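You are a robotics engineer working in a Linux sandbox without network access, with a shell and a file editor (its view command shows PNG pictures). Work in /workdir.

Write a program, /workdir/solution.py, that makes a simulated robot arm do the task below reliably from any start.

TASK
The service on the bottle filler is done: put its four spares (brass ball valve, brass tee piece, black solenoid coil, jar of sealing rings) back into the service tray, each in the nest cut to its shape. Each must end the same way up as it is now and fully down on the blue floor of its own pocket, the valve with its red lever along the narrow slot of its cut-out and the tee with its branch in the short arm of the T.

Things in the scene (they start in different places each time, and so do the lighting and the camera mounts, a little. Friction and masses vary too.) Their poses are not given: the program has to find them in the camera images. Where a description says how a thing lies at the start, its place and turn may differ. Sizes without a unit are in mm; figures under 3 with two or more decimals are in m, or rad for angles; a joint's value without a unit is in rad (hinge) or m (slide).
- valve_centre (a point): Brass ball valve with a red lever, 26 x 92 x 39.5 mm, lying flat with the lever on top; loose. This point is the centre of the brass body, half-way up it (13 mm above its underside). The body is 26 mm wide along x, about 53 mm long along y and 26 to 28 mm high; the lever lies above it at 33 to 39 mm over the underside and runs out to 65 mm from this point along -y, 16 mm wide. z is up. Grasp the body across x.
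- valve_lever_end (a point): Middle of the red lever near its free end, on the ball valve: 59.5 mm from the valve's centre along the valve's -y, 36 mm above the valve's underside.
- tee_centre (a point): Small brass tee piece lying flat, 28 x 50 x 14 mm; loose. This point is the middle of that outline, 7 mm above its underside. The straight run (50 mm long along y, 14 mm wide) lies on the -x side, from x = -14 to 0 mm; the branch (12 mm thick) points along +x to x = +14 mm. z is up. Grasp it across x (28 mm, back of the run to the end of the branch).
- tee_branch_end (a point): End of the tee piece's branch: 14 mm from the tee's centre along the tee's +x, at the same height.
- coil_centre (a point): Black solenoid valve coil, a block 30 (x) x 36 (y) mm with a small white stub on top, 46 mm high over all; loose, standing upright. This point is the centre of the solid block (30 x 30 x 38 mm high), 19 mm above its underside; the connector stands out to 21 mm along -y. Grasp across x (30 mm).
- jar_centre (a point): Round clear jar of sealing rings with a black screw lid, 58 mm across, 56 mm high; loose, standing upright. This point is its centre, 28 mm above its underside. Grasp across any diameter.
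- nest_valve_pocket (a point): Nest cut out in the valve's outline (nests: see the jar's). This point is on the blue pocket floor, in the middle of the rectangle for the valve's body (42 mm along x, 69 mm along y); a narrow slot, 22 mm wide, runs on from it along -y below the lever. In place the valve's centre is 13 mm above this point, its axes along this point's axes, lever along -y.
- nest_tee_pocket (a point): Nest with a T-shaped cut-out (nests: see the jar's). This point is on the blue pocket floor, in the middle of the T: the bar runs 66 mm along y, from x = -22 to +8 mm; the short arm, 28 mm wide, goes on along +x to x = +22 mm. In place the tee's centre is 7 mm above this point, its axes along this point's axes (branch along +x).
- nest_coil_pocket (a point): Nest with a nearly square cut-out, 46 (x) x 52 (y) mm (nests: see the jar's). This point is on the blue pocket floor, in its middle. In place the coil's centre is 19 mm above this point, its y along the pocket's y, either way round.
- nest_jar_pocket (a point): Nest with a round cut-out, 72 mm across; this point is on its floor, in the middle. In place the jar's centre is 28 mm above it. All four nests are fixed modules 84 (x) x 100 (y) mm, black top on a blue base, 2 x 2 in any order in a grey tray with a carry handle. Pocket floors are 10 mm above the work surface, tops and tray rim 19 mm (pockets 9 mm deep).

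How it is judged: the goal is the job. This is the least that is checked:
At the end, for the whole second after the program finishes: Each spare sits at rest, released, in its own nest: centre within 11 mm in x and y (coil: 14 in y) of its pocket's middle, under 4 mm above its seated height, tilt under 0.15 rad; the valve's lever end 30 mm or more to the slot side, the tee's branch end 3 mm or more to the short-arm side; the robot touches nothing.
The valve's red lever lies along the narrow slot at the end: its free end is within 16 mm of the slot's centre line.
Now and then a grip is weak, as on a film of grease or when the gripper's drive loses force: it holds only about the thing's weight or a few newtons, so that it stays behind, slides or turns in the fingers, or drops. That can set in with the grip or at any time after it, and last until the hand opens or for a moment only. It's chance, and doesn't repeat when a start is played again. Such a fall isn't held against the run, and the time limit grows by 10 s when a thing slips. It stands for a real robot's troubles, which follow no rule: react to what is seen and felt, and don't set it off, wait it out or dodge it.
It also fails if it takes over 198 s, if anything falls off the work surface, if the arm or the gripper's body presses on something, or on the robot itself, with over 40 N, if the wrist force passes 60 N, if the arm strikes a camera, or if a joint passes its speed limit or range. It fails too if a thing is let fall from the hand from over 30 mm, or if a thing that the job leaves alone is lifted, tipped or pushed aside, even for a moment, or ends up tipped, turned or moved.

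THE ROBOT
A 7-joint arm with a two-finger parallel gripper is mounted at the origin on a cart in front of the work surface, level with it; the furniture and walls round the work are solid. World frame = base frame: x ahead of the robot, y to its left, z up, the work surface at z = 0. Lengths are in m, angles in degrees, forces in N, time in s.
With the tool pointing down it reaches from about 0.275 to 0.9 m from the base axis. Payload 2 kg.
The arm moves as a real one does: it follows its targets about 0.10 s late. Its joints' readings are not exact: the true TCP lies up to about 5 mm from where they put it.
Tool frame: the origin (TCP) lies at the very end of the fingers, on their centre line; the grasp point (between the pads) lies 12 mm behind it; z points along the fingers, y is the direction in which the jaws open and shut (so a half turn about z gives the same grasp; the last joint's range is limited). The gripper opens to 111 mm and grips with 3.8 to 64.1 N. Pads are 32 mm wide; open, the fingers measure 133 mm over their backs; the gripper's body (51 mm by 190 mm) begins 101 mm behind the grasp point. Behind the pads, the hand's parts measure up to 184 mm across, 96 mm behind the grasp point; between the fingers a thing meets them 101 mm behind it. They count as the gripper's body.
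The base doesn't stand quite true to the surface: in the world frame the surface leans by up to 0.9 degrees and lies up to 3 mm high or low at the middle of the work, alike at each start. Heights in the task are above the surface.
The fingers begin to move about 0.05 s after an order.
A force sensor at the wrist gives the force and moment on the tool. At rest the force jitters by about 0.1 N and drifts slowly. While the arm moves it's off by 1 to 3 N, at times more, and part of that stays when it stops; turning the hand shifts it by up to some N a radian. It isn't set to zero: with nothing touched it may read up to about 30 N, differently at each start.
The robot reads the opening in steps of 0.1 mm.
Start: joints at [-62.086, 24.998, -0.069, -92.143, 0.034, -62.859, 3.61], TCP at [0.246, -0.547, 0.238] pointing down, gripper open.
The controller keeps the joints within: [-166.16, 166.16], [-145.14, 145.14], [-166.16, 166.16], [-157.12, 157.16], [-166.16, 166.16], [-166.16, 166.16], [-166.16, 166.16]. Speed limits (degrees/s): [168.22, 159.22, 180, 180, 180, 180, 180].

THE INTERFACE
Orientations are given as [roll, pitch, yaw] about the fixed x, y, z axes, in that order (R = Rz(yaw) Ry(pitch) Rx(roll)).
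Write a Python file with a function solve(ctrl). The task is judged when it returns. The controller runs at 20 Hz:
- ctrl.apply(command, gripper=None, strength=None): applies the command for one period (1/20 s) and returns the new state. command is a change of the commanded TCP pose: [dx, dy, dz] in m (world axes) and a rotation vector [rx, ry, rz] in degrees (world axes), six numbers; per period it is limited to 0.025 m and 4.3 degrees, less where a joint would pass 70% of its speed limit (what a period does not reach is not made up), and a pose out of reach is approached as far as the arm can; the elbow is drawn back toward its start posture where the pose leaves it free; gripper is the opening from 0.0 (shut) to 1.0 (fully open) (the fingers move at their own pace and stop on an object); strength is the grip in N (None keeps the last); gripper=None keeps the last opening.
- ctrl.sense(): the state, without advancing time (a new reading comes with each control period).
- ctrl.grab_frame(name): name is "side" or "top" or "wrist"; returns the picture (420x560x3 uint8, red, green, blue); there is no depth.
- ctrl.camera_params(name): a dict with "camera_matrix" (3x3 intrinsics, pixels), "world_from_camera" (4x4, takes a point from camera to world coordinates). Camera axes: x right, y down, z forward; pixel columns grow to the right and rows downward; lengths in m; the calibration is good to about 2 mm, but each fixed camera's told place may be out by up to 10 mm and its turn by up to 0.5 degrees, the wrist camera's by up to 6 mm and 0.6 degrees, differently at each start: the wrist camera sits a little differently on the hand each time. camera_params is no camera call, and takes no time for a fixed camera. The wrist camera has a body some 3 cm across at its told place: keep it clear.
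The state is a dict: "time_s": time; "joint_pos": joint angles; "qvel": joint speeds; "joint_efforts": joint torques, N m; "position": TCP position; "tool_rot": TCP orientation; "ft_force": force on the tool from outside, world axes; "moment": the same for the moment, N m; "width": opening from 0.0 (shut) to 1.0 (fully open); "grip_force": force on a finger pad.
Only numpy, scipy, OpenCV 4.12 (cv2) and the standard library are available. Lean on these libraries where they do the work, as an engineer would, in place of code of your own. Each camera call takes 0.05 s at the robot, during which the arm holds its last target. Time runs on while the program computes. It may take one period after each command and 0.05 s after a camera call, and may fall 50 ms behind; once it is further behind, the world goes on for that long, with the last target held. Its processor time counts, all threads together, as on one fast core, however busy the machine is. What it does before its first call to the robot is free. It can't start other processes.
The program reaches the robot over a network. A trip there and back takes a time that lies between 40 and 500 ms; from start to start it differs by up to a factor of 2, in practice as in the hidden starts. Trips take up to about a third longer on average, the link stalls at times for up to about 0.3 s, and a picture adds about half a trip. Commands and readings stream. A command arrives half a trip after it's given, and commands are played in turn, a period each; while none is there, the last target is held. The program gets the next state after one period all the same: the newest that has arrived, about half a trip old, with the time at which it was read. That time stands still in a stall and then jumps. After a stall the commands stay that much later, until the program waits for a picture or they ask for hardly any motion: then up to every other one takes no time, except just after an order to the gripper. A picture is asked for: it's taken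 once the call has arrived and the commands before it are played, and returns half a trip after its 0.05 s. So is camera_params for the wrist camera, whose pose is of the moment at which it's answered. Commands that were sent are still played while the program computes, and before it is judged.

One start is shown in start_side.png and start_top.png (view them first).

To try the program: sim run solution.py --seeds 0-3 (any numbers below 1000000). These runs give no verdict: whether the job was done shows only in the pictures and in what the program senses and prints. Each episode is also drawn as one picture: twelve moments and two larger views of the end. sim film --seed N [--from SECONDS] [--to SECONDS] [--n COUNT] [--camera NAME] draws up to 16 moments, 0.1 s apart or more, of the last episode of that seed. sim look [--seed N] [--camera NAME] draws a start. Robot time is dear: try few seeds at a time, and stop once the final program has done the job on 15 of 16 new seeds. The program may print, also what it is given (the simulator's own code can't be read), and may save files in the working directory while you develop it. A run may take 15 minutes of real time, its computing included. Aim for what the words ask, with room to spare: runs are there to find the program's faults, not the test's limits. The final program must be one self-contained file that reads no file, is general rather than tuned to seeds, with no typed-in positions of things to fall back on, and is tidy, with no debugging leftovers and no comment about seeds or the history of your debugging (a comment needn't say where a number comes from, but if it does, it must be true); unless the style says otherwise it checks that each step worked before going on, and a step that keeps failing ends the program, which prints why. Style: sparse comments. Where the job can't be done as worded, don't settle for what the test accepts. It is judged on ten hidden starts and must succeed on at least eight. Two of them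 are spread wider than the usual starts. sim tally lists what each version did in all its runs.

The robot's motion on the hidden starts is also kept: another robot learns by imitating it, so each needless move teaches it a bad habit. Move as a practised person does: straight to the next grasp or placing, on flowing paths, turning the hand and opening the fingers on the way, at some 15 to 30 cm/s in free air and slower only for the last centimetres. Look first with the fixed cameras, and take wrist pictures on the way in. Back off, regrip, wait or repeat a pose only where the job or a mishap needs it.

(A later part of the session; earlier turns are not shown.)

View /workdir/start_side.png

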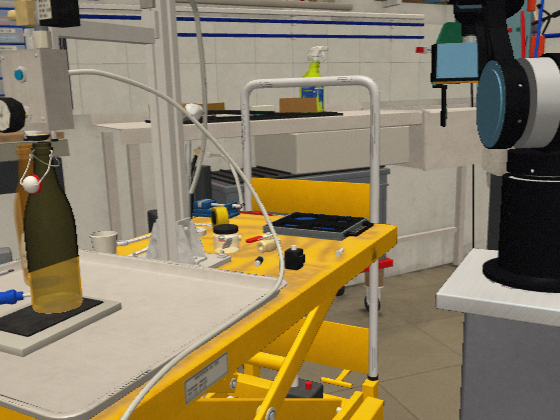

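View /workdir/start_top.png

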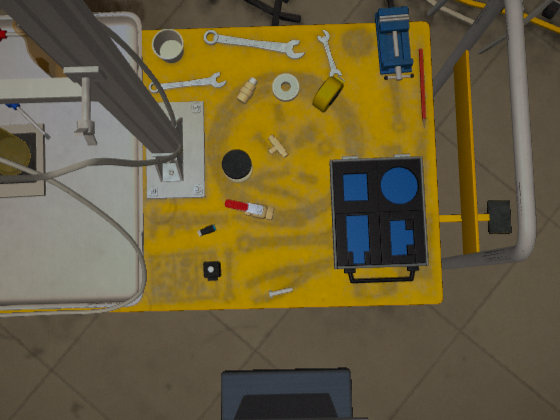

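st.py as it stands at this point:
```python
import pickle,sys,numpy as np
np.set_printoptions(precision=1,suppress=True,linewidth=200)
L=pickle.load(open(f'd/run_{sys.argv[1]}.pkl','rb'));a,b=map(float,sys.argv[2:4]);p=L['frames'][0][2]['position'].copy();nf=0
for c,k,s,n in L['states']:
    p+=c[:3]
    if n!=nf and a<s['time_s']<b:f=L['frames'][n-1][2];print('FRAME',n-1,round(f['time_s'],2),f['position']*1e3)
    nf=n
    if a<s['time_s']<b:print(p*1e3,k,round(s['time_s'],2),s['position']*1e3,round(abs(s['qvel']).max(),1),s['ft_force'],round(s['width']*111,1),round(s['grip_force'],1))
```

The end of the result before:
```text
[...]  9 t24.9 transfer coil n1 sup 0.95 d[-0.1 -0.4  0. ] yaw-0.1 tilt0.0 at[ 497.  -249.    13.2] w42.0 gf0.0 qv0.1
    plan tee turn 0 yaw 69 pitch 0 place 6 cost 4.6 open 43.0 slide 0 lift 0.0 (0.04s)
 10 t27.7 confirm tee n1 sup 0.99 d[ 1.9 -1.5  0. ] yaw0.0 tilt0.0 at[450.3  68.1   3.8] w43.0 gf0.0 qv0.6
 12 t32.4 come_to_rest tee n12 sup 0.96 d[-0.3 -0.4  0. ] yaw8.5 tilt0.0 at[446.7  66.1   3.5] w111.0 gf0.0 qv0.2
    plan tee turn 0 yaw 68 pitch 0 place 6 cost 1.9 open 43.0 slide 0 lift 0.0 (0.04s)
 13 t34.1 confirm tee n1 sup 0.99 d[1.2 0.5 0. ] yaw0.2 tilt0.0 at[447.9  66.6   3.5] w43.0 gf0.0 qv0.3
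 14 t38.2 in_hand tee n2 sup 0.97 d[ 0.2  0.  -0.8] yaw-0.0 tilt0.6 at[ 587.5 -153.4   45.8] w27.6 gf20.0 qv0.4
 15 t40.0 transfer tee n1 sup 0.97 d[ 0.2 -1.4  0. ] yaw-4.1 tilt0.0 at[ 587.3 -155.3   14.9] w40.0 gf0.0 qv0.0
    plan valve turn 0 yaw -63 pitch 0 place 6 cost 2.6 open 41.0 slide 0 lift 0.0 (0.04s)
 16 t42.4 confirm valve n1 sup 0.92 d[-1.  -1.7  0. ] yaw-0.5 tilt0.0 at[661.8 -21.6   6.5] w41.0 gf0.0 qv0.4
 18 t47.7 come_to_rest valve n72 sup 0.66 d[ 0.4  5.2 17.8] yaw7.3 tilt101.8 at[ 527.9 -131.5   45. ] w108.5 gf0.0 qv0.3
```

```bash
cd /workdir; cat > fr.py <<'E'
import sys,pickle,cv2,numpy as np
o=[]
for a in sys.argv[1:]:
    t,i=a.split(':');L=pickle.load(open(f'd/run_{t}.pkl','rb'))
    for k in i.split(','):
        im=L['frames'][int(k)][1][:340,80:480,::-1];im=cv2.resize(im,None,fx=1.6,fy=1.6,interpolation=cv2.INTER_CUBIC);cv2.putText(im,f'{t}:{k}',(5,20),0,.6,(255,0,255),2);o.append(im)
o+=[o[0]*0]*(-len(o)%3);cv2.imwrite('f.png',np.vstack([np.hstack(o[i:i+3]) for i in range(0,len(o),3)]))
E
python3 fr.py 369469:17,19 363567:18,4 386096:24,25,26,15,18; python3 st.py 386096 73.5 75.2 | tail -22
```

View /workdir/f.png

```text
[603.4 -45.8  20.9] {} 74.08 [603.5 -46.3  20.5] 2.7 [  5.2 -18.9  -0. ] 29.9 19.9
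[603.4 -45.8  22.2] {} 74.13 [603.6 -46.3  20.6] 2.7 [  5.1 -19.   -0. ] 29.9 19.9
[603.4 -45.8  24.6] {} 74.2 [603.6 -46.3  20.6] 2.6 [  5.1 -19.2   0.2] 30.2 1.9
[603.4 -45.8  28.4] {} 74.25 [603.6 -46.1  20.8] 2.6 [  5.1 -19.1   1.4] 30.9 0.0
[603.4 -45.8  33.5] {} 74.3 [603.6 -46.   20.8] 2.6 [  5.1 -19.1   1.5] 31.2 0.0
[603.4 -45.8  39.7] {} 74.35 [603.7 -46.1  20.8] 2.5 [  5.1 -19.2   1.7] 31.8 0.0
[603.4 -45.8  46.7] {} 74.38 [603.7 -46.1  20.8] 2.4 [  5.1 -19.1   1.6] 36.2 0.0
[603.5 -45.8  54. ] {} 74.43 [603.7 -46.2  20.8] 2.3 [  5.2 -19.4   1.5] 45.2 0.0
[603.5 -45.7  61.3] {} 74.51 [603.6 -46.1  20.8] 2.2 [  5.2 -19.2   1.5] 49.8 0.0
[603.5 -45.5  68.1] {} 74.57 [603.5 -46.1  21.1] 2.3 [  5.  -19.1   1.3] 50.6 0.0
[603.7 -45.   74.2] {} 74.62 [603.4 -46.2  21.8] 3.4 [  4.7 -19.3   1.1] 50.9 0.0
[603.9 -44.2  79.2] {} 74.66 [603.5 -46.4  23.1] 4.4 [  5.5 -19.5   1. ] 50.9 0.0
[604.3 -42.9  83.1] {} 74.71 [603.3 -46.3  26. ] 6.7 [  5.1 -19.2   1.1] 51.0 0.0
[604.8 -41.4  85.9] {} 74.76 [603.1 -46.1  30.3] 9.6 [  5.3 -19.1   0.7] 51.0 0.0
[605.3 -39.5  87.8] {} 74.81 [603.1 -46.1  36. ] 12.1 [  5.6 -19.3   1.5] 51.0 0.0
[606.  -37.5  89.2] {'gripper': 1.0, 'strength': 20.0} 74.83 [603.2 -46.1  39.4] 13.1 [  5.7 -19.9   1.6] 51.0 0.0
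[606.6 -35.4  90.4] {} 74.88 [603.3 -46.2  46.7] 14.5 [  6.  -19.3   1.9] 51.0 0.0
[607.2 -33.2  91.4] {} 74.93 [603.5 -46.5  54.5] 15.1 [  5.6 -19.2   1.3] 51.0 0.0
[607.9 -31.1  92.5] {} 74.98 [603.6 -46.7  62.2] 14.9 [  5.2 -18.7   1.3] 51.0 0.0
[608.5 -29.   93.6] {} 75.04 [603.9 -46.6  70.3] 15.1 [  5.  -19.9   1.7] 51.0 0.0
[609.2 -26.8  94.7] {} 75.09 [604.3 -46.5  76.2] 18.3 [  4.6 -19.5   1.7] 51.0 0.0
[609.8 -24.7  95.8] {} 75.13 [604.6 -46.3  80.3] 21.3 [  4.7 -19.7   1.4] 51.0 0.0
```

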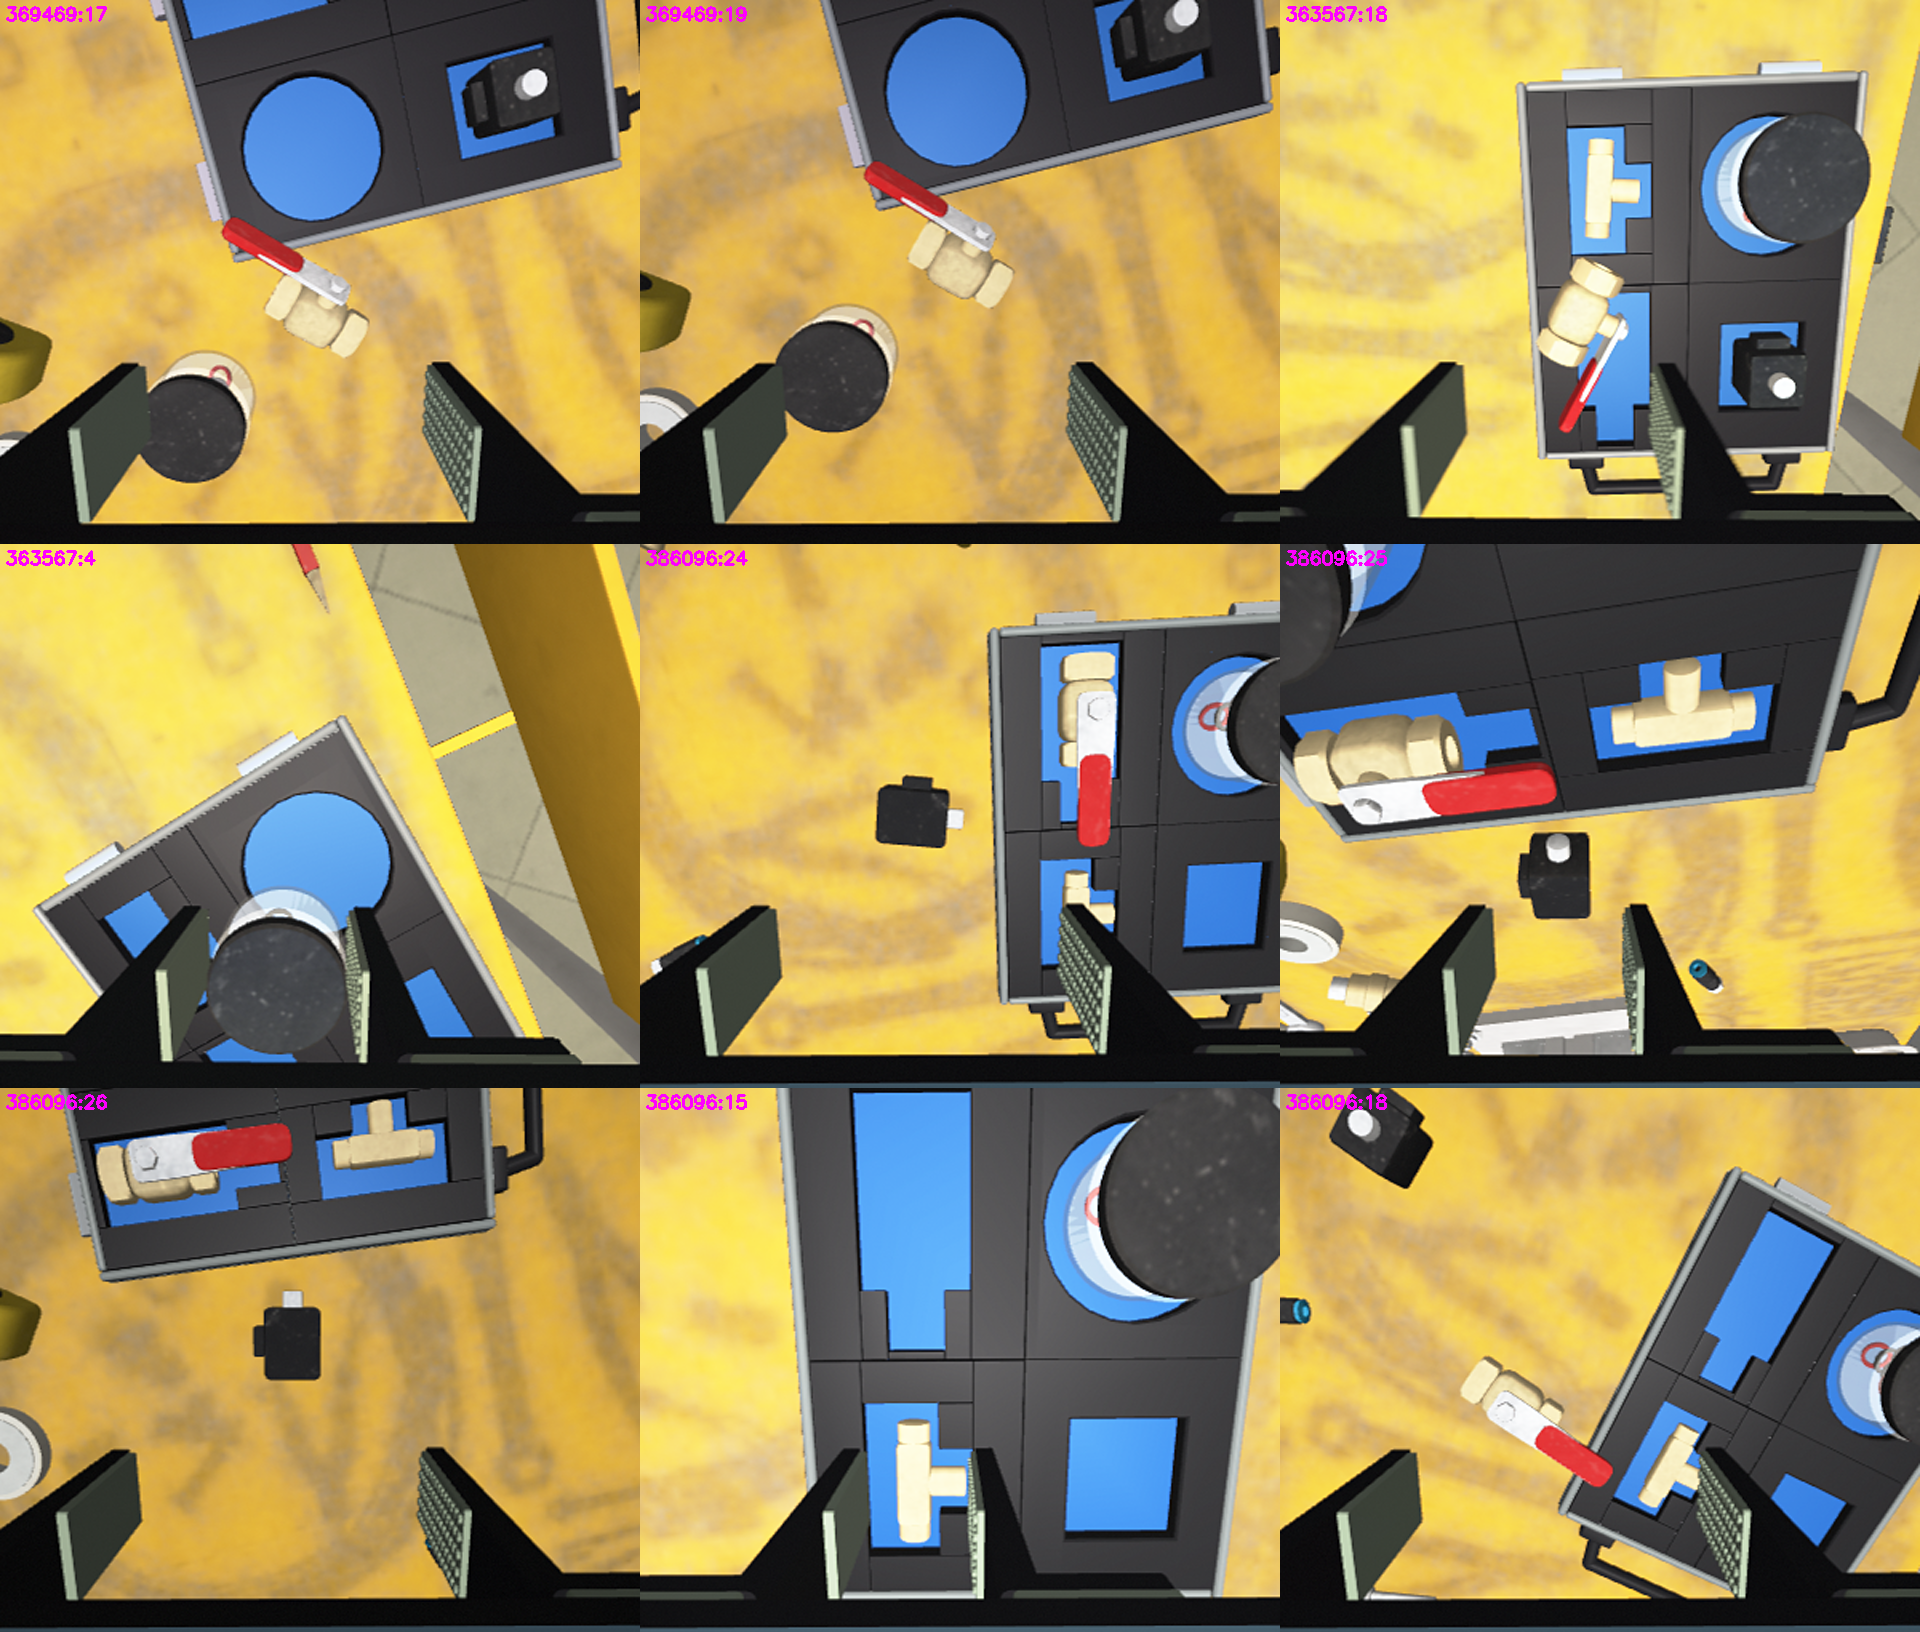

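```bash
cd /workdir; sim film --seed 7 --from 38.9 --to 40.0 --n 12 --camera wrist; cp $(ls -t pics/part* | head -1) f.png; python3 - <<'E'
import pickle,glob,numpy as np
for f in sorted(glob.glob('/workdir/d/run_*.pkl')):
    L=pickle.load(open(f,'rb'));S=[s[2] for s in L['states']];o=[]
    for a,b,c in zip(S,S[3:],S[6:]):
        if 2<b['grip_force']<17 and abs(a['width']-c['width'])<.005 :o.append((round(b['time_s'],1),round(b['grip_force'],1)))
    print(f,o[:12])
E
```

View /workdir/f.png

```text
picture: /workdir/pics/part_2_7.png
/workdir/d/run_363350.pkl []
/workdir/d/run_363567.pkl []
/workdir/d/run_369469.pkl []
/workdir/d/run_375704.pkl []
/workdir/d/run_386096.pkl []
/workdir/d/run_386338.pkl []
/workdir/d/run_389107.pkl []
/workdir/d/run_390561.pkl []
/workdir/d/run_391413.pkl [(8.9, 12.0), (8.9, 9.0), (9.0, 8.7), (9.0, 8.7), (9.1, 8.7), (9.2, 8.7), (9.2, 8.7), (9.2, 8.7)]
```

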